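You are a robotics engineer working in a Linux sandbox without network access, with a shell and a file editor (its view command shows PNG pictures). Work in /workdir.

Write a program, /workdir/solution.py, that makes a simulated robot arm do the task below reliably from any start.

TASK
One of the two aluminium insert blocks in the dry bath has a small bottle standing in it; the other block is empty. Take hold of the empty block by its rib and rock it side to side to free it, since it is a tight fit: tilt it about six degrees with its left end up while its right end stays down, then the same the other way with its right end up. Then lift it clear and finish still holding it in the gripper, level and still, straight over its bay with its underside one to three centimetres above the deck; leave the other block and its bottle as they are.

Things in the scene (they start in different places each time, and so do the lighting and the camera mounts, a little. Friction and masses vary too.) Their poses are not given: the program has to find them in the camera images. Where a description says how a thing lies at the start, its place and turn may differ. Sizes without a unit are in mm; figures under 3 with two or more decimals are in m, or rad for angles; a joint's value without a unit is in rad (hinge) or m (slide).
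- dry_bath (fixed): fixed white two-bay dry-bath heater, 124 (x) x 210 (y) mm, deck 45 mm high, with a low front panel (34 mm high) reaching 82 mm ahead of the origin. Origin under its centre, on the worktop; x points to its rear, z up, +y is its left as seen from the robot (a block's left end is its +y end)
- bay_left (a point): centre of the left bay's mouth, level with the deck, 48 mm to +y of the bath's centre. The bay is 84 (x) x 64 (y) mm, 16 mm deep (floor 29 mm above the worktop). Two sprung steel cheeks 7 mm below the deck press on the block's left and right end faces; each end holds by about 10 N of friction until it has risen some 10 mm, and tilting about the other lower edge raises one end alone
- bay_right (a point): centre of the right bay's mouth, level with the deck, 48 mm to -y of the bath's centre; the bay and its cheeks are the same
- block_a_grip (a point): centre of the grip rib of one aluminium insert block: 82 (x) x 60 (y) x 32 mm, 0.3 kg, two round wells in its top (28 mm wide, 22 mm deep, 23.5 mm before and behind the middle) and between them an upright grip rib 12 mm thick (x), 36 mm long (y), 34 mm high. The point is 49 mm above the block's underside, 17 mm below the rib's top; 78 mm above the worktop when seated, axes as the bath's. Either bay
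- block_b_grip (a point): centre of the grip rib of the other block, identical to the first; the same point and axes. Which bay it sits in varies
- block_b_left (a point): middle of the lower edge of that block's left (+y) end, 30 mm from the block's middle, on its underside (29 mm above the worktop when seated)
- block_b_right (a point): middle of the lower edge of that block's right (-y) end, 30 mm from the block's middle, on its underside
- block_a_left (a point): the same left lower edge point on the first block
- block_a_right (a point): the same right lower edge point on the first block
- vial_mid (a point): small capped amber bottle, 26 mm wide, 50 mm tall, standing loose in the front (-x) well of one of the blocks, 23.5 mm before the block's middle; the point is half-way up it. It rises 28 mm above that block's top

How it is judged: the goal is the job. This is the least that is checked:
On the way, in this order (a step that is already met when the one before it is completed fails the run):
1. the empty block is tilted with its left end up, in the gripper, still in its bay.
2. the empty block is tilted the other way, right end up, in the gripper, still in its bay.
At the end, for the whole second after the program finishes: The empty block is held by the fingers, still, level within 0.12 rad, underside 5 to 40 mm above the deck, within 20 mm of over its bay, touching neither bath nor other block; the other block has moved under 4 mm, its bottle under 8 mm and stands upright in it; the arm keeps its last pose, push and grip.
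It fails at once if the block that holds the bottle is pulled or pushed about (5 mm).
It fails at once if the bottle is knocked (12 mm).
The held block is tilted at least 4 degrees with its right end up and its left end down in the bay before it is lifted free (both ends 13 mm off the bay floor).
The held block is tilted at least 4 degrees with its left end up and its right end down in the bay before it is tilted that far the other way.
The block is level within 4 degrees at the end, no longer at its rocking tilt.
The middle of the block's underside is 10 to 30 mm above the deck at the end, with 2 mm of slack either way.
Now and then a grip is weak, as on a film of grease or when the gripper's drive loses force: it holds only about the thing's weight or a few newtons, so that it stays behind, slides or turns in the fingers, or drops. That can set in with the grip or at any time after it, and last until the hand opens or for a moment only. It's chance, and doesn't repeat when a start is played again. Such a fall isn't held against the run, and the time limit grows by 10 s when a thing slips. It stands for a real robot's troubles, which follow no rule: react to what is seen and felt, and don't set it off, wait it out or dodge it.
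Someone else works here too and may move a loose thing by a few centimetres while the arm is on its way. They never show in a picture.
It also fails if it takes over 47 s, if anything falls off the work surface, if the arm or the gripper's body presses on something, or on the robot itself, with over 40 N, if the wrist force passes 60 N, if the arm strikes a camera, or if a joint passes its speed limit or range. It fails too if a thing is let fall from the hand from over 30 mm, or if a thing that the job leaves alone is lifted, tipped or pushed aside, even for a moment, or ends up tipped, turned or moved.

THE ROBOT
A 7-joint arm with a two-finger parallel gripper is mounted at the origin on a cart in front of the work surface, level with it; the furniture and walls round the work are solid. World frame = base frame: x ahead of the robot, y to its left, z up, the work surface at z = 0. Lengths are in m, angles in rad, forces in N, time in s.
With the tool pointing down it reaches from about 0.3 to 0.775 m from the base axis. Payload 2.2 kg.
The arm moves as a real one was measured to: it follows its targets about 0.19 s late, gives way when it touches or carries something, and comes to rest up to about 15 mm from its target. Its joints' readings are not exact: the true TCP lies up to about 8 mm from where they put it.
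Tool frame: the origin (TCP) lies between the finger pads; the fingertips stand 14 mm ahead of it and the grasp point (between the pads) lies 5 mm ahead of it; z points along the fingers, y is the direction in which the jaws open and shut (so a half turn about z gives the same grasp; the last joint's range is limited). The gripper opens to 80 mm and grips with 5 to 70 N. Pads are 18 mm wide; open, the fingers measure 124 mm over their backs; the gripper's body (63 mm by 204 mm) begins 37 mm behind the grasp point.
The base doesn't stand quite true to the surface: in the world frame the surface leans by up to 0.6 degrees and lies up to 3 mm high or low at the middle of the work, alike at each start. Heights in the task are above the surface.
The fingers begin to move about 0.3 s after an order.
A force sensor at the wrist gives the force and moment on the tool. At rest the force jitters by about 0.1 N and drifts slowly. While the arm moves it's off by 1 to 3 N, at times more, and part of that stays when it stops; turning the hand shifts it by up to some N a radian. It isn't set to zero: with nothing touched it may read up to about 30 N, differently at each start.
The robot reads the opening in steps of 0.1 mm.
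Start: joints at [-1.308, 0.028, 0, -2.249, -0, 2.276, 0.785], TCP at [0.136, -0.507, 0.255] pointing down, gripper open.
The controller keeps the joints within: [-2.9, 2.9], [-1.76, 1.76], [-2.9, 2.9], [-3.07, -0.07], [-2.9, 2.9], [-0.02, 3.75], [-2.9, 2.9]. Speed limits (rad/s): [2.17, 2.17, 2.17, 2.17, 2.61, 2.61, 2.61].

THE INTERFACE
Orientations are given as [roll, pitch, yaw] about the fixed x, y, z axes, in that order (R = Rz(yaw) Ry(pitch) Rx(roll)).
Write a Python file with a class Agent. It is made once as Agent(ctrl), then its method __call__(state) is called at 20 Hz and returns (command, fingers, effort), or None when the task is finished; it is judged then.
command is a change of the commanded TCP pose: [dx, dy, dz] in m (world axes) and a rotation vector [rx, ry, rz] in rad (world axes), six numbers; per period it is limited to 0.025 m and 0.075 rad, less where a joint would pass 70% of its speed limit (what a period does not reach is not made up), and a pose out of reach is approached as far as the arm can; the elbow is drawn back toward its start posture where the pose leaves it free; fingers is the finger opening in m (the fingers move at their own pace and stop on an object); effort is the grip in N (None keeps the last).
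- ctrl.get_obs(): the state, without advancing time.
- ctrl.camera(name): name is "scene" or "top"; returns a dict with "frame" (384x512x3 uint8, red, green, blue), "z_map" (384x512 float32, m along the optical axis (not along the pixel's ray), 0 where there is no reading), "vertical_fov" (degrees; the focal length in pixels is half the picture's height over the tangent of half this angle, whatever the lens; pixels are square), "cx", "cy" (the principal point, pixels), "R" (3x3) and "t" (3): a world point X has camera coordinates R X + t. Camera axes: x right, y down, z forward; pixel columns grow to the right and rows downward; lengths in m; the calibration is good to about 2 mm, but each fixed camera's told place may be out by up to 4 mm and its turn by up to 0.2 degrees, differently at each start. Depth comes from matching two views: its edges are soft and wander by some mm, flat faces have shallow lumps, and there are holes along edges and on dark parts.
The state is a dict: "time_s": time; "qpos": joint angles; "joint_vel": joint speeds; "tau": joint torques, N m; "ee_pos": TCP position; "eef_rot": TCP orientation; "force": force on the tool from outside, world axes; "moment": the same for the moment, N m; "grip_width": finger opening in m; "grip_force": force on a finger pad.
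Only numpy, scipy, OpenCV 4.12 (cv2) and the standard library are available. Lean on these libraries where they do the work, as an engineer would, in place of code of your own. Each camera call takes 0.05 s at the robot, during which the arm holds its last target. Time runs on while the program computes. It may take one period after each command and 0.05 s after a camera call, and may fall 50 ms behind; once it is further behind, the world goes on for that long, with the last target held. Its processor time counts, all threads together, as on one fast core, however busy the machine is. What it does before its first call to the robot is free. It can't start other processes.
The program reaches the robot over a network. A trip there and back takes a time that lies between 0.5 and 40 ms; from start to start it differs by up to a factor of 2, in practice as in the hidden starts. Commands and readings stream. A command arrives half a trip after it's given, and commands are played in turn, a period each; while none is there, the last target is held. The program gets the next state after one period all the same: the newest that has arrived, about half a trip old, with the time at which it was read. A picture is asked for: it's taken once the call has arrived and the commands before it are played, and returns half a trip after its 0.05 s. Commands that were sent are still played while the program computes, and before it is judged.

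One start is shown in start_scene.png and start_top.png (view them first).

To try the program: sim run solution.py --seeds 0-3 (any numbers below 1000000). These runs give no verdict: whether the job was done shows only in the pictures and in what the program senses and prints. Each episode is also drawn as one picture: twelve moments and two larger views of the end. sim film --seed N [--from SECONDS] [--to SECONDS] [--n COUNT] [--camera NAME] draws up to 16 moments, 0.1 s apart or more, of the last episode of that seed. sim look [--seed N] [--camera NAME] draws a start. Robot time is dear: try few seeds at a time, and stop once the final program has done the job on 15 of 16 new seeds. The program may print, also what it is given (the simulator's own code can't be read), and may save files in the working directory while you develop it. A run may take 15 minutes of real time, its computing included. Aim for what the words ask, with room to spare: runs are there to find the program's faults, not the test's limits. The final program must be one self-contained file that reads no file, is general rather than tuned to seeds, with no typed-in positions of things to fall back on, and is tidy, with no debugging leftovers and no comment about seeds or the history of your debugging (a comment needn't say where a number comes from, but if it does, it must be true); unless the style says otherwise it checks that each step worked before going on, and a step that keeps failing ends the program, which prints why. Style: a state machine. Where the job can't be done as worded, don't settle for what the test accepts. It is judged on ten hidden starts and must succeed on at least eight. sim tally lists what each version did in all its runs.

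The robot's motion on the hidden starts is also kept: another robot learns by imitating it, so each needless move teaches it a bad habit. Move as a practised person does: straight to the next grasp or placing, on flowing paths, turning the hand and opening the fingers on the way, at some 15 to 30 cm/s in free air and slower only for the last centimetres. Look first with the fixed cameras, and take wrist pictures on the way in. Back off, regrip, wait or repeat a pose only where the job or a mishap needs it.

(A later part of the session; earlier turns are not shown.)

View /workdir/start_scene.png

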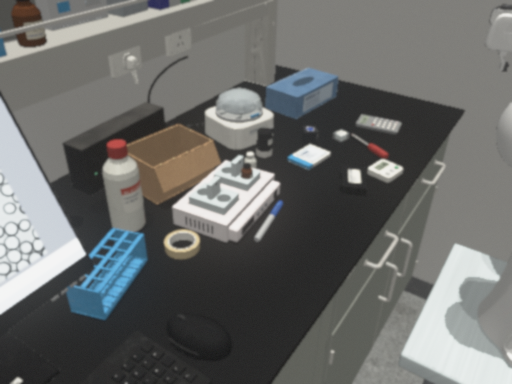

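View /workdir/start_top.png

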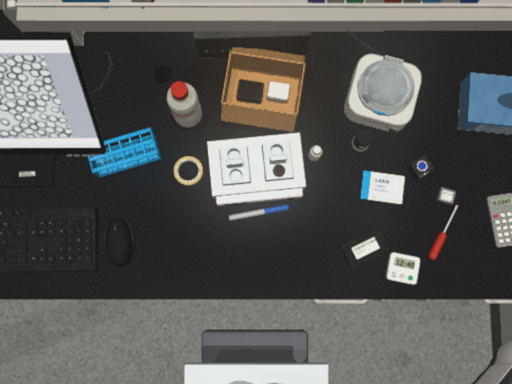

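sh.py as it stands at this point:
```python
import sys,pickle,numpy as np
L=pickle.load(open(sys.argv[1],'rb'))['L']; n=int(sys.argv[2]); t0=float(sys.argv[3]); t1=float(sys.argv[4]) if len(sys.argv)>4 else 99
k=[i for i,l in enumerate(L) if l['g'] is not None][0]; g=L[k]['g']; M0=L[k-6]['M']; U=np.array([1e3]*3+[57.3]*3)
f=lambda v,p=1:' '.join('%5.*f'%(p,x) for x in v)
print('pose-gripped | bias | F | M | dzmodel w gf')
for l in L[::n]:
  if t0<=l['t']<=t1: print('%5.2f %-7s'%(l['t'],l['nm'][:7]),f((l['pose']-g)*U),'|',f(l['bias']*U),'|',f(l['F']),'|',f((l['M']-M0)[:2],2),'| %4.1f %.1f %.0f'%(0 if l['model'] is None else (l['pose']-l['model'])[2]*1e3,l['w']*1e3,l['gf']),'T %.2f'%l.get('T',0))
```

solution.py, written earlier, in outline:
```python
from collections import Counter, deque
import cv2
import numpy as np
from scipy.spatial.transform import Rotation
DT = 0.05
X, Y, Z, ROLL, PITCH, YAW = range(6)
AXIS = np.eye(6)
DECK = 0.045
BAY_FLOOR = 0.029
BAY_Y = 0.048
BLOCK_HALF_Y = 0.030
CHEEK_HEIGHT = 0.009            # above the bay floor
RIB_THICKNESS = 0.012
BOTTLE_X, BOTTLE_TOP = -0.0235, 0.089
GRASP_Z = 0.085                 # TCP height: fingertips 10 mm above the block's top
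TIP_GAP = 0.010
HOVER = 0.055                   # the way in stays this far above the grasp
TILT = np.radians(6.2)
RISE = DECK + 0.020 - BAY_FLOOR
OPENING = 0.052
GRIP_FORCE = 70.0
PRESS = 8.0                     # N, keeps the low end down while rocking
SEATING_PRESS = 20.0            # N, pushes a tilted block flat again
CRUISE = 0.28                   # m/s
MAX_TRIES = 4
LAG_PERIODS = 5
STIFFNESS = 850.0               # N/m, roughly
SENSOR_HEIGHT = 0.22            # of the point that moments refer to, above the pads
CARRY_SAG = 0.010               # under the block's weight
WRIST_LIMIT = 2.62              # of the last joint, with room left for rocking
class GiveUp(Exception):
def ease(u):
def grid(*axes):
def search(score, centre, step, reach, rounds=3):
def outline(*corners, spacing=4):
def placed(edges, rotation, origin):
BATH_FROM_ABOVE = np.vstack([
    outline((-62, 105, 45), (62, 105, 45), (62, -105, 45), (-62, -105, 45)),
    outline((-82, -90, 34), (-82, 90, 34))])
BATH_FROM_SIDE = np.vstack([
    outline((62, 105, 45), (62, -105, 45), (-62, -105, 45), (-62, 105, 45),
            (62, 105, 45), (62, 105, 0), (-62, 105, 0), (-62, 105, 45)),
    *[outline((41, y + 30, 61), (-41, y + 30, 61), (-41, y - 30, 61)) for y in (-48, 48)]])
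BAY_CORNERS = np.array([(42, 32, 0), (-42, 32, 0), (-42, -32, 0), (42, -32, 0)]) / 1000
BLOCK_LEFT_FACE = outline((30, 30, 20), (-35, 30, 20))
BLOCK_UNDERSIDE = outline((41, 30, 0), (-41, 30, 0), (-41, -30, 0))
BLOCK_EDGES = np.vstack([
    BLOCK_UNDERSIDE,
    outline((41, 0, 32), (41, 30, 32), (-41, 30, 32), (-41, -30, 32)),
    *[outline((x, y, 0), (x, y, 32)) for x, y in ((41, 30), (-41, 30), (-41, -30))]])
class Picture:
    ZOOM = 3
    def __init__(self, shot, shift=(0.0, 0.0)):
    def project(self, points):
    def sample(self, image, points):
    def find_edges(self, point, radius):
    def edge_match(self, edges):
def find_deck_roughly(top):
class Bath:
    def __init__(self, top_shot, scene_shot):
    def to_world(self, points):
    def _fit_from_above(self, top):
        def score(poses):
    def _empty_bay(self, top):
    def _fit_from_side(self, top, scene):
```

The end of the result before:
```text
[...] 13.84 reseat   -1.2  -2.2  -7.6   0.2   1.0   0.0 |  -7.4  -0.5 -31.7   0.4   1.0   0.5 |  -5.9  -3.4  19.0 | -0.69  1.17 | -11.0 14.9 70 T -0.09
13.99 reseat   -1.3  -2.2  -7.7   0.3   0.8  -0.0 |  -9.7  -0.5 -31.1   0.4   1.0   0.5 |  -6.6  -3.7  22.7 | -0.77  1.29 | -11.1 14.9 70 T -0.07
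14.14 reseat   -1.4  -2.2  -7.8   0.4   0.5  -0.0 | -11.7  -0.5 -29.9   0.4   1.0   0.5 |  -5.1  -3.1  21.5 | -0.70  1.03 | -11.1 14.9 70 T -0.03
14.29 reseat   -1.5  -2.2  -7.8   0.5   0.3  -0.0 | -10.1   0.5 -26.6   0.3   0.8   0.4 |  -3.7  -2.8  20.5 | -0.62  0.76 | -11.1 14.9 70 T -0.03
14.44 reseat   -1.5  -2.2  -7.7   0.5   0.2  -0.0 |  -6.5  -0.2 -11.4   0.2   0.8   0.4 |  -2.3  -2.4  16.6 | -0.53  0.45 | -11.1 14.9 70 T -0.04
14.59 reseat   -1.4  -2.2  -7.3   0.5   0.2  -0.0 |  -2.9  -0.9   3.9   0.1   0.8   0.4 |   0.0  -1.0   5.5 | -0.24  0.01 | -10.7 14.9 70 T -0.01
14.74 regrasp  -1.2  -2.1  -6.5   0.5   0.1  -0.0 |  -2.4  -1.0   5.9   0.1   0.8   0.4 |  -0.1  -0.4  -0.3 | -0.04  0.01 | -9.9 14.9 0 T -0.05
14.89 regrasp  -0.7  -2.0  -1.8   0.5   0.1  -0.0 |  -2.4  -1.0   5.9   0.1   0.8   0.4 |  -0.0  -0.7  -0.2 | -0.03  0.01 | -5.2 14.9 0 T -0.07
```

```bash
cd /workdir; python sh.py log/f_575* 3 11.0 30 | cut -c1-150;  python sh.py log/f_545* 4 11.2 30| cut -c1-150; cat > sp3.py <<'E'
import sys,pickle
from solution import *
RW=[]
for f in sys.argv[1:]:
  d=pickle.load(open(f,'rb')); B=Bath(d['pics'][0][2],d['pics'][1][2]); T=[]
  for tag,n,c,st in d['pics'][2:]:
    S=Picture(c,B.scene_shift); o=(S.project(B.to_world(np.array([0,B.bay_y,.08])))-36).astype(int)
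    im=cv2.resize(c['frame'][o[1]:o[1]+72,o[0]:o[0]+72,::-1],None,fx=6,fy=6,interpolation=cv2.INTER_CUBIC)
    l=[l for l in d['L'] if l['t']<=st['time_s']][-1]; r=B.lifted_block(c,(l['pose']-l['g'])[0])
    cv2.putText(im,str(r if r is None else (r*[1e3,1e3,57.3]).round(1)),(5,20),0,.7,(0,255,0),2); T.append(im)
  while len(T)<4: T.append(T[0]*0)
  RW.append(np.hstack(T[:4]))
cv2.imwrite('a.png',np.vstack(RW))
E
python sp3.py log/f_575* log/f_545*
```

View /workdir/a.png

```text
pose-gripped | bias | F | M | dzmodel w gf
11.12 lift     -0.1   5.7   5.7  -5.7  -1.2   0.2 |  -9.1   1.0   3.4  -1.1   0.5   0.3 |  -0.9  -1.2   8.1 |  0.14  0.45 | -0.5 11.6 70 T -0.39
11.27 lift     -0.2   5.9   6.1  -5.8  -1.2   0.2 |  -9.1   1.0  20.5  -1.1   0.5   0.3 |   1.6  -1.1  -0.6 |  0.14 -0.31 | -0.1 11.6 70 T -0.39
11.42 lift     -0.7   5.5   7.4  -5.8  -1.0   0.1 |  -9.1   1.0  20.4  -1.1   0.5   0.3 |   2.7  -0.3  -7.3 |  0.36 -0.69 |  1.2 11.6 70 T -0.40
11.57 lift     -1.0   5.4  12.8  -5.7  -0.8  -0.0 |  -9.1   1.0  14.7  -0.7   0.5   0.3 |   0.2  -4.8  -3.8 | -1.63 -0.19 |  6.6 11.6 70 T 0.24
11.72 lift     -1.1   2.7  20.4  -3.8  -0.7  -0.2 |  -9.1   1.0  12.3  -0.1   0.5   0.3 |   0.1   0.5  -3.2 |  0.15 -0.11 | 15.0 11.6 70 T -0.12
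11.87 lift     -2.6   1.0  22.4  -1.4  -0.5  -0.1 |  -8.6   0.9  11.0   0.3   0.5   0.3 |   0.4   0.3  -4.1 |  0.10  0.05 | 18.3 11.6 70 T -0.07
12.02 lift     -3.1  -1.6  25.1  -0.3  -0.3  -0.1 |  -7.9   1.2  12.1   0.6   0.5   0.3 |  -0.1  -0.5  -4.1 |  0.00  0.03 | 21.5 11.6 70 T -0.05
12.17 lift     -2.8  -1.0  32.3   0.1  -0.4  -0.1 |  -7.3   1.5  13.6   0.7   0.4   0.3 |  -0.4  -0.2  -3.3 | -0.02  0.02 | 28.8 11.6 70 T -0.00
12.32 lift     -2.1   1.1  40.3   0.2  -0.5  -0.0 |  -6.9   1.5  13.7   0.7   0.4   0.3 |  -0.6   0.4  -3.0 |  0.03  0.04 | 36.9 11.6 70 T 0.06
12.47 lift     -1.7   1.6  43.1   0.2  -0.6   0.0 |  -6.4   1.1  12.6   0.8   0.4   0.3 |  -0.2  -0.1  -3.1 |  0.02 -0.06 | 39.8 12.0 70 T 0.01
12.62 lift     -2.4   1.2  42.6   0.2  -0.5  -0.0 |  -5.9   0.8  11.7   0.8   0.4   0.3 |  -0.7   0.0  -1.0 | -0.01  0.12 | 39.2 12.0 70 T 0.02
12.77 lift     -3.0   0.6  42.0   0.2  -0.5  -0.0 |  -5.1   0.6  10.9   0.8   0.4   0.3 |  -0.3  -0.2  -3.6 | -0.02  0.04 | 38.7 12.0 70 T 0.03
12.92 lift     -3.0   0.3  42.0   0.2  -0.5  -0.0 |  -4.3   0.5  10.2   0.8   0.3   0.3 |  -0.2   0.1  -3.5 | -0.01  0.03 | 38.7 12.0 70 T 0.02
13.07 lift     -3.0   0.3  42.0   0.2  -0.5  -0.0 |  -3.5   0.5   9.5   0.8   0.3   0.3 |  -0.4   0.1  -3.5 | -0.00  0.02 | 38.7 12.0 70 T 0.03
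13.22 lift     -3.0   0.4  42.0   0.2  -0.5   0.0 |  -2.7   0.4   8.8   0.8   0.3   0.3 |  -0.4  -0.0  -3.3 |  0.01  0.03 | 38.7 12.0 70 T 0.00
13.37 lift     -3.0   0.3  42.0   0.2  -0.5   0.0 |  -1.9   0.3   8.0   0.8   0.2   0.3 |  -0.4  -0.0  -3.3 | -0.01  0.03 | 38.6 12.0 70 T 0.01
13.52 lift     -3.2   0.2  41.6   0.3  -0.4   0.0 |  -1.1   0.3   7.4   0.9   0.2   0.3 |  -0.3  -0.1  -3.6 |  0.00  0.04 | 38.3 12.0 70 T -0.01
13.67 lift     -3.4   0.2  41.0   0.3  -0.4   0.0 |  -0.8   0.3   7.2   0.9   0.2   0.3 |  -0.2  -0.0  -3.5 | -0.00  0.03 | 37.6 12.0 70 T -0.01
13.94 set_dow  -3.6   0.2  40.4   0.3  -0.3   0.0 |  -0.0   1.1   5.2   0.1   0.1  -0.1 |  -0.3   0.0  -3.4 |  0.00  0.02 | 37.0 12.0 70 T 0.01
14.09 set_dow  -3.6   0.2  40.3   0.3  -0.3   0.0 |  -0.0   1.1   5.2   0.1   0.1  -0.1 |  -0.5   0.1  -3.3 | -0.00  0.03 | 37.0 12.0 70 T 0.03
14.24 set_dow  -3.9   0.2  39.7   0.3  -0.2   0.0 |   0.3   1.1   5.3   0.1   0.1  -0.1 |  -0.4  -0.0  -3.5 | -0.00  0.01 | 36.4 12.0 70 T 0.01
14.39 set_dow  -4.8   0.2  37.2   0.3   0.0   0.0 |   1.8   1.0   5.1   0.1  -0.0  -0.1 |  -0.2  -0.1  -2.8 | -0.00 -0.01 | 33.9 12.0 70 T -0.02
14.54 set_dow  -5.6   0.2  31.9   0.3   0.3   0.0 |   4.2   1.0   4.5   0.1  -0.3  -0.1 |  -0.7   0.1  -3.0 | -0.00  0.05 | 28.5 12.0 70 T 0.05
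14.69 set_dow  -3.5   0.2  23.7   0.3  -0.1   0.0 |   6.2   1.0   3.6   0.1  -0.5  -0.1 |  -0.5   0.1  -3.3 |  0.07 -0.02 | 20.3 12.0 70 T -0.06
14.84 set_dow   1.0   0.4  19.4   0.3  -0.6   0.0 |   6.3   0.8   1.8   0.1  -0.6  -0.1 |  -2.7  -1.5   6.3 | -0.17  0.60 | 16.1 13.2 70 T -0.12
14.99 regrasp   1.7   0.3  19.4   0.3  -0.7   0.0 |  -0.1   1.1   5.2   0.1   0.1  -0.1 |  -3.9  -0.9   9.7 | -0.20  1.22 | 16.1 12.6 70 T -0.01
15.14 regrasp   1.7   0.3  20.2   0.3  -0.7   0.0 |  -0.1   1.1   5.2   0.1   0.1  -0.1 |  -0.4  -0.7  -0.4 | -0.09  0.18 | 16.9 12.3 70 T -0.04
15.29 regrasp   1.7   0.4  20.3   0.3  -0.7   0.0 |  -0.1   1.1   5.2   0.1   0.1  -0.1 |  -0.6  -0.1  -0.0 | -0.01  0.06 | 16.9 17.8 0 T -0.03
15.44 regrasp   1.7   0.4  20.3   0.3  -0.7   0.0 |  -0.1   1.1   5.1   0.1   0.1  -0.1 |  -0.1  -0.1  -0.2 | -0.00  0.05 | 16.9 32.2 0 T 0.01
15.59 regrasp   1.7   0.4  20.3   0.3  -0.7   0.0 |  -0.2   1.1   4.7   0.1   0.1  -0.1 |   0.0   0.0  -0.2 |  0.01  0.06 | 16.9 47.1 0 T -0.00
15.74 regrasp   1.7   0.4  20.3   0.3  -0.7   0.0 |  -0.3   1.0   4.3   0.1   0.1  -0.1 |   0.3   0.2  -0.1 |  0.01  0.04 | 16.9 51.8 0 T 0.02
15.89 regrasp   1.3   0.4  19.2   0.3  -0.6   0.0 |  -0.4   0.9   2.7   0.1   0.1  -0.1 |   0.3  -0.0   0.1 | -0.01  0.01 | 15.9 52.1 0 T 0.01
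16.04 regrasp  -1.1   0.4  13.2   0.3   0.0   0.1 |  -0.0   0.8   0.2   0.2   0.1  -0.1 |  -0.7  -0.4  -0.3 | -0.00  0.01 |  9.9 52.1 0 T -0.10
16.19 grip     -3.1   0.5   5.2   0.3   0.4   0.1 |   1.3   0.5  -1.4   0.3  -0.2  -0.0 |   0.3  -0.2  -0.1 | -0.00  0.03 |  1.9 52.1 0 T 0.01
16.34 grip     -2.1   0.6   2.2   0.3   0.1   0.1 |   1.8   0.4  -1.5   0.3  -0.2   0.0 |   0.4   0.3   2.0 |  0.04 -0.07 | -1.2 50.3 70 T 0.01
16.49 grip     -1.2   0.3   2.7   0.3  -0.0   0.1 |   2.1   0.2  -1.5   0.4  -0.3   0.1 |  -0.1   0.0  -0.6 | -0.00  0.02 | -0.6 37.1 0 T 0.03
16.64 grip     -1.2   0.3   2.7   0.4  -0.0   0.1 |   2.3   0.1  -1.5   0.4  -0.3   0.1 |  -0.2   0.2  -0.3 |  0.01  0.03 | -0.6 22.2 0 T 0.03
16.79 lift     -0.9   0.1   2.8   0.4  -0.1   0.2 |   3.3  -0.2   1.3   0.6  -0.5   0.3 |  -0.1   0.3  -0.6 |  0.05  0.01 |  0.0 11.6 70 T -0.05
16.94 lift     -0.9   0.1   2.8   0.4  -0.1   0.2 |   3.3  -0.2  10.5   0.6  -0.5   0.3 |  -0.4   0.5  -0.7 |  0.04  0.05 | -0.0 11.6 70 T 0.04
17.09 lift     -0.7   0.1   3.0   0.4  -0.1   0.2 |   3.3  -0.2  13.5   0.6  -0.5   0.3 |  -0.8   0.4  -3.7 |  0.06  0.18 |  0.2 11.6 70 T 0.02
17.24 lift     -0.5   0.1   3.6   0.4  -0.2   0.2 |   3.3  -0.2  13.8   0.6  -0.5   0.3 |  -1.0  -0.3  -5.5 | -0.10  0.31 |  0.8 11.6 70 T 0.07
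17.39 lift      0.7  -0.3   7.6   0.4  -0.4   0.1 |   3.3  -0.2  14.7   0.6  -0.5   0.3 |  -1.1  -0.3  -5.2 |  0.02  0.38 |  4.8 11.6 70 T -0.05
17.54 lift      0.8  -0.2  15.6   0.4  -0.3   0.1 |   3.3  -0.2   8.9   0.6  -0.5   0.3 |  -1.9  -0.1  -5.2 |  0.01  0.41 | 12.7 11.6 70 T -0.00
17.69 lift      2.8  -0.2  24.6   0.4  -0.7   0.1 |   2.8  -0.1   9.1   0.6  -0.5   0.3 |   1.0  -0.1  -2.8 | -0.01 -0.01 | 21.8 11.6 70 T -0.01
17.84 lift      3.1  -0.1  29.8   0.4  -0.8   0.1 |   1.8  -0.1   9.7   0.6  -0.4   0.3 |  -0.4   0.8  -3.9 |  0.00  0.05 | 27.0 11.6 70 T 0.14
17.99 lift      2.4  -0.1  33.8   0.4  -0.5   0.1 |   1.1  -0.1  11.1   0.5  -0.3   0.3 |   0.5   0.1  -4.0 | -0.00  0.05 | 31.0 11.6 70 T 0.03
18.14 lift      2.3  -0.1  37.6   0.4  -0.5   0.1 |   0.5  -0.0  11.5   0.5  -0.2   0.3 |   0.3  -0.7  -3.7 | -0.01  0.05 | 34.8 11.6 70 T -0.05
18.29 lift      2.3  -0.0  39.3   0.4  -0.5   0.1 |   0.5  -0.0  11.5   0.5  -0.2   0.3 |   0.4   0.2  -3.6 | -0.00  0.02 | 36.5 11.6 70 T 0.01
18.57 trim      2.2  -0.0  39.3   0.4  -0.4   0.1 |  -0.5  -0.0  11.3   0.5  -0.2   0.3 |   0.4  -0.1  -3.9 | -0.00  0.03 | 36.5 11.6 70 T -0.01
18.73 trim      1.9  -0.0  39.2   0.4  -0.4   0.1 |  -1.8   0.0  11.1   0.5  -0.1   0.3 |   0.4   0.1  -4.1 |  0.01  0.02 | 36.4 11.6 70 T 0.01
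18.88 trim      1.2   0.3  38.6  -0.1  -0.3   0.5 |  -2.8   0.1  11.0   0.4   0.0   0.3 |   0.1   0.1  -4.0 |  0.01  0.03 | 35.6 11.6 70 T -0.04
19.02 trim      0.1   2.0  38.0  -3.2  -0.2   0.8 |  -3.1   0.8  10.6   0.1   0.0   0.2 |   0.3  -0.8  -3.8 |  0.07  0.01 | 33.4 11.6 70 T -0.18
19.18 trim     -1.7   9.1  37.7  -7.5  -0.2   0.6 |  -2.1   0.8   9.3  -0.4  -0.0   0.1 |  -0.2  -0.6  -3.6 |  0.27  0.04 | 31.3 11.6 70 T -0.37
19.32 trim     -3.0  16.6  35.7 -10.3  -0.4   0.6 |  -0.9  -0.7   8.4  -0.8  -0.0   0.0 |   0.2   0.8  -4.1 |  0.51  0.04 | 28.3 11.6 70 T -0.35
19.48 trim     -3.5  15.4  33.4 -11.2  -0.4   0.6 |   0.6  -2.5   8.0  -1.0  -0.0  -0.1 |   0.2   0.4  -4.5 |  0.54  0.07 | 25.7 11.6 70 T -0.44
19.62 trim     -1.8   9.3  33.4 -11.6  -0.5   0.2 |   1.9  -2.8   7.9  -1.1  -0.0  -0.1 |   0.2  -0.2  -4.0 |  0.42  0.04 | 25.5 11.6 70 T -0.44
19.77 trim      0.0   7.7  34.1 -11.7  -0.6   0.1 |   1.9  -2.8   7.9  -1.1  -0.0  -0.1 |   0.3  -0.3  -3.7 |  0.49  0.04 | 26.2 11.6 70 T -0.52
19.93 x         0.8   8.1  34.0 -11.7  -0.6   0.1 |   1.9  -2.8   7.9  -1.1  -0.0  -0.1 |   0.2   0.4  -4.1 |  0.49  0.05 | 26.1 11.6 70 T -0.42
pose-gripped | bias | F | M | dzmodel w gf
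11.32 lift     -0.2   4.7   5.6  -5.7  -0.8   0.1 |  -3.2  -1.6  -8.6  -1.8   0.7   0.6 |  -0.1  -0.5   8.6 |  0.24  0.28 | -0.7 11.6 70 T -0.33
11.52 lift     -0.2   4.7   6.1  -5.9  -0.6   0.1 |  -3.2  -1.6  20.2  -1.9   0.7   0.6 |   2.7   0.1  -1.9 |  0.43 -0.44 | -0.3 11.6 70 T -0.39
11.72 lift      0.0   4.4   8.5  -6.2  -0.2   0.1 |  -3.2  -1.6  19.9  -1.6   0.7   0.6 |   0.6   2.7  -4.6 |  0.86  0.02 |  2.0 11.6 70 T -0.37
11.92 lift      2.1   2.7  19.8  -5.0  -0.1  -0.0 |  -3.3  -1.6  12.1  -0.7   0.7   0.6 |   0.3   0.5  -1.2 |  0.15  0.02 | 13.8 12.0 70 T -0.16
12.12 lift      1.9  -0.7  25.4  -1.9   0.7   0.0 |  -3.8  -1.7   8.7   0.2   0.6   0.6 |  -0.3   0.2  -1.5 |  0.08  0.19 | 20.9 12.3 70 T -0.01
12.32 lift      2.0  -2.6  31.5  -0.4   0.8   0.1 |  -4.2  -1.2   7.9   0.7   0.4   0.6 |   0.1  -0.1  -0.5 | -0.02  0.12 | 27.7 12.3 70 T -0.07
12.52 set_dow   2.3  -0.3  39.8   0.1   0.2   0.2 |  -2.1  -1.3   4.4   0.0   0.4   0.5 |   1.0  -0.6  -0.3 |  0.01  0.01 | 36.3 12.3 0 T -0.16
12.72 set_dow   2.4   0.2  41.7   0.2   0.0   0.2 |  -2.2  -2.0   2.0  -0.1   0.5   0.5 |   0.6  -0.1   0.3 | -0.01  0.00 | 38.2 12.3 0 T -0.02
12.92 set_dow   0.3  -0.5  38.0   0.1   0.4   0.2 |  -2.1  -2.4   0.2  -0.1   0.5   0.4 |  -0.5   0.3   0.1 |  0.03  0.01 | 34.4 12.3 0 T 0.12
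13.12 regrasp  -0.1  -0.6  35.9   0.1   0.4   0.2 |  -2.0  -1.2   4.7   0.0   0.4   0.5 |  -2.2  -0.5   7.7 | -0.16  0.56 | 32.3 12.3 70 T 0.05
13.32 regrasp   0.4  -0.5  37.1   0.1   0.2   0.2 |  -2.0  -1.2   4.7   0.0   0.4   0.5 |   0.4   0.4   0.1 |  0.01 -0.01 | 33.6 12.3 0 T 0.10
13.52 regrasp   0.4  -0.5  37.1   0.1   0.2   0.2 |  -2.0  -1.2   4.7   0.0   0.4   0.5 |   0.2   0.1   0.1 | -0.01  0.00 | 33.6 22.3 0 T 0.02
13.72 regrasp   0.4  -0.5  37.1   0.1   0.2   0.2 |  -2.3  -1.3   4.2  -0.0   0.5   0.5 |   0.1  -0.0  -0.2 |  0.01  0.04 | 33.6 42.0 0 T -0.01
13.92 regrasp   0.4  -0.5  37.1   0.1   0.2   0.2 |  -2.7  -1.4   3.5  -0.1   0.6   0.5 |   0.1   0.1  -0.0 | -0.01  0.02 | 33.6 51.8 0 T 0.01
14.12 regrasp  -0.5  -0.8  34.6   0.1   0.4   0.2 |  -2.8  -1.5   1.5  -0.1   0.7   0.5 |   0.7   0.3   0.5 |  0.02  0.00 | 31.0 52.1 0 T 0.02
14.32 regrasp  -3.5  -1.8  22.5  -0.2   1.1   0.2 |  -1.2  -1.1  -1.4   0.1   0.5   0.5 |   0.5   0.7  -0.2 |  0.01  0.03 | 18.8 52.1 0 T 0.13
14.52 regrasp  -2.5  -1.5   7.1  -0.0   0.6   0.2 |   0.7  -0.7  -2.5   0.3   0.2   0.4 |  -0.1  -0.2  -1.0 |  0.01 -0.00 |  3.4 52.1 0 T -0.06
14.72 grip     -1.9  -1.5   3.3   0.0   0.4   0.2 |   0.7  -0.7  -2.5   0.3   0.2   0.4 |  -2.0  -0.3   2.8 | -0.06  0.47 | -0.3 51.9 70 T 0.04
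14.92 grip     -1.0  -1.8   3.8   0.1   0.3   0.1 |   0.7  -0.7  -2.5   0.3   0.2   0.4 |  -0.3  -0.1  -0.0 | -0.01  0.02 |  0.2 37.1 70 T -0.02
15.12 grip     -1.0  -1.8   3.6   0.1   0.4   0.1 |   0.7  -0.7  -2.5   0.3   0.2   0.4 |  -0.0   0.0   0.1 | -0.00 -0.01 |  0.1 17.3 70 T 0.01
15.32 lift     -0.4  -1.8   3.7   0.1   0.3   0.1 |   1.6   0.1  10.6   0.5   0.1   0.3 |   0.1   0.2   0.8 |  0.07 -0.03 | -0.2 11.6 70 T -0.03
15.52 lift     -0.1  -1.7   4.4   0.1   0.2   0.1 |   1.6   0.1  19.7   0.5   0.1   0.3 |  -1.1  -0.9  -3.9 | -0.22  0.28 |  0.5 11.6 70 T 0.01
15.72 lift      1.2  -1.7  12.0   0.2   0.1   0.1 |   1.6   0.1  18.0   0.5   0.1   0.3 |  -0.8   0.3  -3.2 |  0.01  0.40 |  8.1 11.6 70 T 0.07
15.92 lift      1.6  -0.8  19.6   0.2   0.0   0.1 |   1.6   0.1  11.6   0.4   0.1   0.3 |  -0.8   1.0  -2.8 | -0.00  0.29 | 15.7 11.6 70 T 0.12
16.12 lift      2.8  -0.4  24.5   0.3  -0.3   0.1 |   0.8  -0.3  11.2   0.3   0.2   0.3 |  -0.5   0.3  -3.1 |  0.02  0.02 | 20.5 11.7 70 T 0.05
16.32 lift      2.3  -0.5  34.0   0.2  -0.0   0.1 |  -0.1  -0.7  12.3   0.2   0.2   0.3 |   0.0   0.0  -2.3 |  0.01  0.04 | 30.0 11.7 70 T -0.01
16.52 lift      2.7  -0.4  42.7   0.3  -0.1   0.1 |  -0.7  -1.0  11.7   0.1   0.3   0.3 |   0.2  -0.4  -2.1 |  0.01  0.04 | 38.7 11.7 70 T -0.12
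16.72 lift      2.4  -0.5  43.3   0.3  -0.1   0.1 |  -1.8  -1.5  10.3   0.1   0.4   0.3 |  -0.0  -0.2  -2.6 |  0.02  0.02 | 39.3 11.7 70 T -0.03
16.92 lift      1.5  -0.8  42.5   0.2   0.1   0.1 |  -2.6  -1.9   9.3   0.0   0.4   0.3 |   0.3  -0.4  -2.2 | -0.01  0.02 | 38.5 11.7 70 T -0.08
17.12 lift      0.6  -1.1  41.8   0.2   0.2   0.1 |  -3.0  -2.1   8.7  -0.0   0.5   0.3 |  -0.0   0.3  -2.8 |  0.02  0.01 | 37.8 11.7 70 T 0.05
17.44 trim      0.2  -1.2  41.4   0.2   0.2   0.1 |  -3.1  -2.3   8.2  -0.0   0.5   0.3 |  -0.0  -0.0  -2.8 |  0.01  0.02 | 37.5 11.7 70 T -0.01
17.64 trim     -0.0  -1.3  41.3   0.2   0.2   0.1 |  -3.4  -2.7   7.3  -0.1   0.5   0.3 |  -0.0  -0.1  -2.5 |  0.04  0.01 | 37.4 11.7 70 T -0.03
17.84 trim     -2.7  -2.3  40.1  -1.8   0.5   0.7 |  -2.8  -1.9   6.4  -0.3   0.5   0.2 |   0.4  -0.1  -2.0 |  0.03 -0.01 | 35.3 11.7 70 T -0.11
18.04 trim     -7.0   3.4  38.0  -5.9   0.6   0.5 |   0.7  -0.2   5.1  -0.7   0.3   0.1 |  -0.4  -0.9  -2.2 |  0.20  0.04 | 31.3 11.7 70 T -0.35
18.24 trim     -3.5  11.5  35.6  -8.4   0.3   0.5 |   2.6  -1.2   4.3  -1.1   0.3  -0.0 |   0.7   1.3  -2.6 |  0.38 -0.01 | 27.9 11.7 70 T -0.17
18.44 trim      0.0   7.9  33.1  -9.1   0.3   0.4 |   2.9  -1.6   4.3  -1.2   0.3  -0.0 |   0.1   0.6  -2.6 |  0.30  0.00 | 25.1 11.7 70 T -0.28
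18.64 inspect   1.0   5.1  33.0  -9.2   0.3   0.2 |   2.9  -1.6   4.3  -1.2   0.3  -0.0 |   0.0   0.3  -2.9 |  0.31  0.00 | 25.0 11.7 70 T -0.25
18.98 set_dow   1.0   5.1  33.0  -9.2   0.3   0.2 |  -2.1  -1.3   4.7   0.1   0.4   0.5 |  -0.1   0.3  -3.0 |  0.32  0.01 | 25.0 11.7 70 T -0.25
19.18 set_dow   0.5   6.1  30.9  -6.5   0.9   0.2 |  -1.9  -1.9   5.1   0.1   0.3   0.5 |  -0.1   1.0  -2.5 |  0.35  0.03 | 23.9 11.7 70 T -0.18
19.38 set_dow   2.5  -3.4  25.1  -2.0   0.9   0.2 |  -3.0  -2.9   6.9   0.9   0.0   0.5 |   0.5  -0.1  -3.7 |  0.01 -0.03 | 20.2 11.7 70 T -0.10
19.58 set_dow   0.3  -7.5  20.0   0.2   0.7   0.1 |  -4.2   0.4   8.2   1.2  -0.2   0.5 |  -0.0  -1.0  -3.0 | -0.06 -0.02 | 16.1 11.7 70 T -0.14
19.78 set_dow  -1.4  -1.7  18.6   0.7   0.3   0.6 |  -3.7   1.6   5.9   0.9  -0.2   0.4 |   1.9  -0.2  -1.1 | -0.06 -0.40 | 14.4 11.7 70 T 0.01
19.98 set_dow  -1.1  -0.7  13.3   0.7   0.0   0.7 |  -3.2   0.9   1.0   0.6  -0.2   0.2 |   3.4  -0.3  -0.5 |  0.01 -0.75 |  9.1 11.7 70 T -0.02
20.18 set_dow  -0.6  -2.4   6.4   0.7  -0.0   0.5 |  -2.9   0.8  -1.6   0.2  -0.0   0.1 |   1.2   0.3   3.5 |  0.04 -0.32 |  2.2 11.7 70 T 0.01
20.38 set_dow  -0.6  -2.3   6.4   0.7  -0.0   0.4 |  -2.8   1.1  -3.0  -0.2   0.1   0.0 |   1.1  -1.1   2.8 | -0.22 -0.31 |  2.2 11.7 70 T -0.01
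20.58 set_dow  -0.6  -2.2   6.4   0.6  -0.1   0.3 |  -2.7   1.4  -4.5  -0.5   0.2  -0.0 |   1.3  -1.3   2.8 | -0.28 -0.35 |  2.2 11.7 70 T -0.00
20.78 regrasp  -0.6  -2.1   6.3   0.4  -0.1   0.2 |  -2.0  -1.2   4.7   0.0   0.4   0.5 |   1.3  -1.2   3.3 | -0.26 -0.32 |  2.2 11.7 70 T -0.02
20.98 regrasp  -0.5  -2.0   6.3   0.4  -0.1   0.2 |  -2.0  -1.2   4.7   0.0   0.4   0.5 |   0.6  -0.5  -0.3 | -0.09 -0.17 |  2.3 11.7 70 T -0.02
21.18 regrasp  -0.5  -2.0   6.3   0.4  -0.1   0.2 |  -2.0  -1.2   4.7   0.0   0.4   0.5 |  -0.1  -0.0   0.0 | -0.02  0.04 |  2.3 17.1 0 T 0.02
21.38 regrasp  -0.5  -2.0   6.3   0.4  -0.1   0.2 |  -2.1  -1.2   4.7   0.1   0.4   0.5 |   0.1   0.1  -0.0 | -0.00  0.02 |  2.3 36.5 0 T 0.02
21.58 regrasp  -0.5  -2.0   6.3   0.4  -0.1   0.2 |  -2.2  -1.3   4.6   0.1   0.4   0.5 |  -0.0  -0.0   0.0 | -0.01  0.03 |  2.3 51.3 0 T 0.00
21.78 grip     -0.5  -2.0   6.3   0.4  -0.1   0.2 |  -2.2  -1.1   3.7   0.1   0.5   0.5 |   0.0  -0.0   0.1 | -0.03  0.02 |  2.3 41.9 0 T 0.01
21.98 grip     -0.5  -1.8   6.3   0.4  -0.1   0.2 |  -2.2  -0.8   2.8   0.1   0.5   0.4 |   0.2  -0.2  -0.0 | -0.01  0.02 |  2.2 22.2 0 T -0.03
22.18 lift     -0.5  -1.7   6.3   0.4  -0.1   0.2 |  -2.0  -0.1   7.2  -0.0   0.7   0.2 |   1.8   0.0  -1.0 |  0.00 -0.42 |  0.0 11.6 70 T -0.01
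22.38 lift     -0.3  -1.6   6.5   0.4  -0.1   0.2 |  -2.0  -0.1  18.2  -0.0   0.7   0.2 |   1.1  -0.2  -2.6 | -0.03 -0.15 |  0.2 11.6 70 T -0.00
22.58 lift     -0.2  -1.6  12.5   0.4  -0.0   0.2 |  -2.0  -0.1  16.9  -0.0   0.7   0.2 |   0.7  -0.8  -2.8 | -0.00  0.04 |  6.2 11.6 70 T -0.12
22.78 lift      0.5  -1.3  21.1   0.4  -0.1   0.2 |  -2.0  -0.1  10.6   0.0   0.7   0.2 |  -0.6  -0.2  -1.7 |  0.01  0.04 | 14.8 11.6 70 T -0.06
22.98 lift      0.6  -1.3  24.4   0.4  -0.1   0.2 |  -2.3  -0.2   9.5   0.0   0.7   0.2 |  -0.2  -0.1  -3.0 |  0.00  0.02 | 18.1 11.6 70 T -0.03
23.18 lift      0.4  -1.3  32.1   0.4   0.1   0.2 |  -2.6  -0.3  11.6   0.0   0.7   0.2 |   0.7  -0.1  -2.6 | -0.00  0.02 | 25.8 11.6 70 T -0.08
23.38 lift      1.1  -1.1  43.6   0.4  -0.1   0.2 |  -2.9  -0.4  11.9   0.0   0.7   0.2 |   0.1   0.7  -1.9 |  0.01  0.02 | 37.3 11.6 70 T 0.10
23.58 lift      1.3  -1.0  46.3   0.4  -0.2   0.2 |  -3.6  -0.7  10.3   0.0   0.7   0.2 |   0.3  -0.2  -2.2 |  0.00  0.02 | 40.0 11.6 70 T -0.06
23.78 lift     -0.0  -1.4  45.1   0.4  -0.0   0.2 |  -4.0  -0.8   9.2   0.0   0.7   0.2 |   0.0  -0.0  -2.1 | -0.00  0.02 | 38.8 11.6 70 T -0.00
23.98 lift     -0.7  -1.7  44.6   0.4   0.1   0.2 |  -4.0  -0.8   8.3   0.0   0.7   0.2 |  -0.0  -0.1  -2.3 | -0.00  0.03 | 38.3 11.6 70 T -0.04
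24.18 lift     -0.8  -1.7  44.5   0.4   0.1   0.2 |  -3.9  -0.8   7.5   0.0   0.6   0.2 |   0.2   0.2  -2.2 |  0.00  0.01 | 38.2 11.6 70 T 0.03
24.38 lift     -1.1  -1.8  44.3   0.4   0.1   0.2 |  -3.8  -0.8   6.9   0.1   0.6   0.2 |   0.1  -0.0  -2.3 |  0.00  0.02 | 38.0 11.6 70 T -0.02
24.73 trim     -1.3  -1.9  44.1   0.3   0.1   0.2 |  -3.6  -0.8   6.4   0.1   0.5   0.2 |   0.2  -0.0  -2.3 |  0.01  0.00 | 37.8 11.6 70 T -0.02
24.93 trim     -1.4  -1.8  44.0   0.3   0.1   0.3 |  -3.1  -0.7   5.3   0.1   0.5   0.2 |   0.3  -0.1  -2.4 | -0.00  0.01 | 37.7 11.6 70 T -0.02
25.12 trim     -4.2  -0.8  41.7  -2.1   0.1   0.8 |  -2.0  -0.1   4.4  -0.1   0.4   0.1 |  -0.1  -0.2  -2.8 |  0.03 -0.00 | 34.1 11.6 70 T -0.14
25.32 trim     -8.7   6.9  37.6  -7.6   0.6   0.6 |   2.1   0.7   3.9  -0.7   0.2  -0.0 |  -1.3  -0.5  -3.9 |  0.27  0.07 | 27.7 11.6 70 T -0.38
25.52 trim     -3.9  15.0  35.7 -10.9   0.2   0.6 |   3.8  -0.7   3.6  -1.1   0.1  -0.1 |  -0.2   0.8  -2.3 |  0.48 -0.01 | 24.6 11.6 70 T -0.31
25.73 trim     -0.4  10.6  33.5 -11.7   0.2   0.4 |   4.0  -1.6   3.7  -1.2   0.1  -0.1 |  -0.3  -0.3  -2.5 |  0.39  0.04 | 22.2 11.6 70 T -0.42
25.93 inspect   0.5   7.7  33.5 -11.8   0.2   0.2 |   4.0  -1.6   3.7  -1.2   0.1  -0.1 |   0.3   0.1  -2.8 |  0.41  0.00 | 22.1 11.6 70 T -0.40
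```

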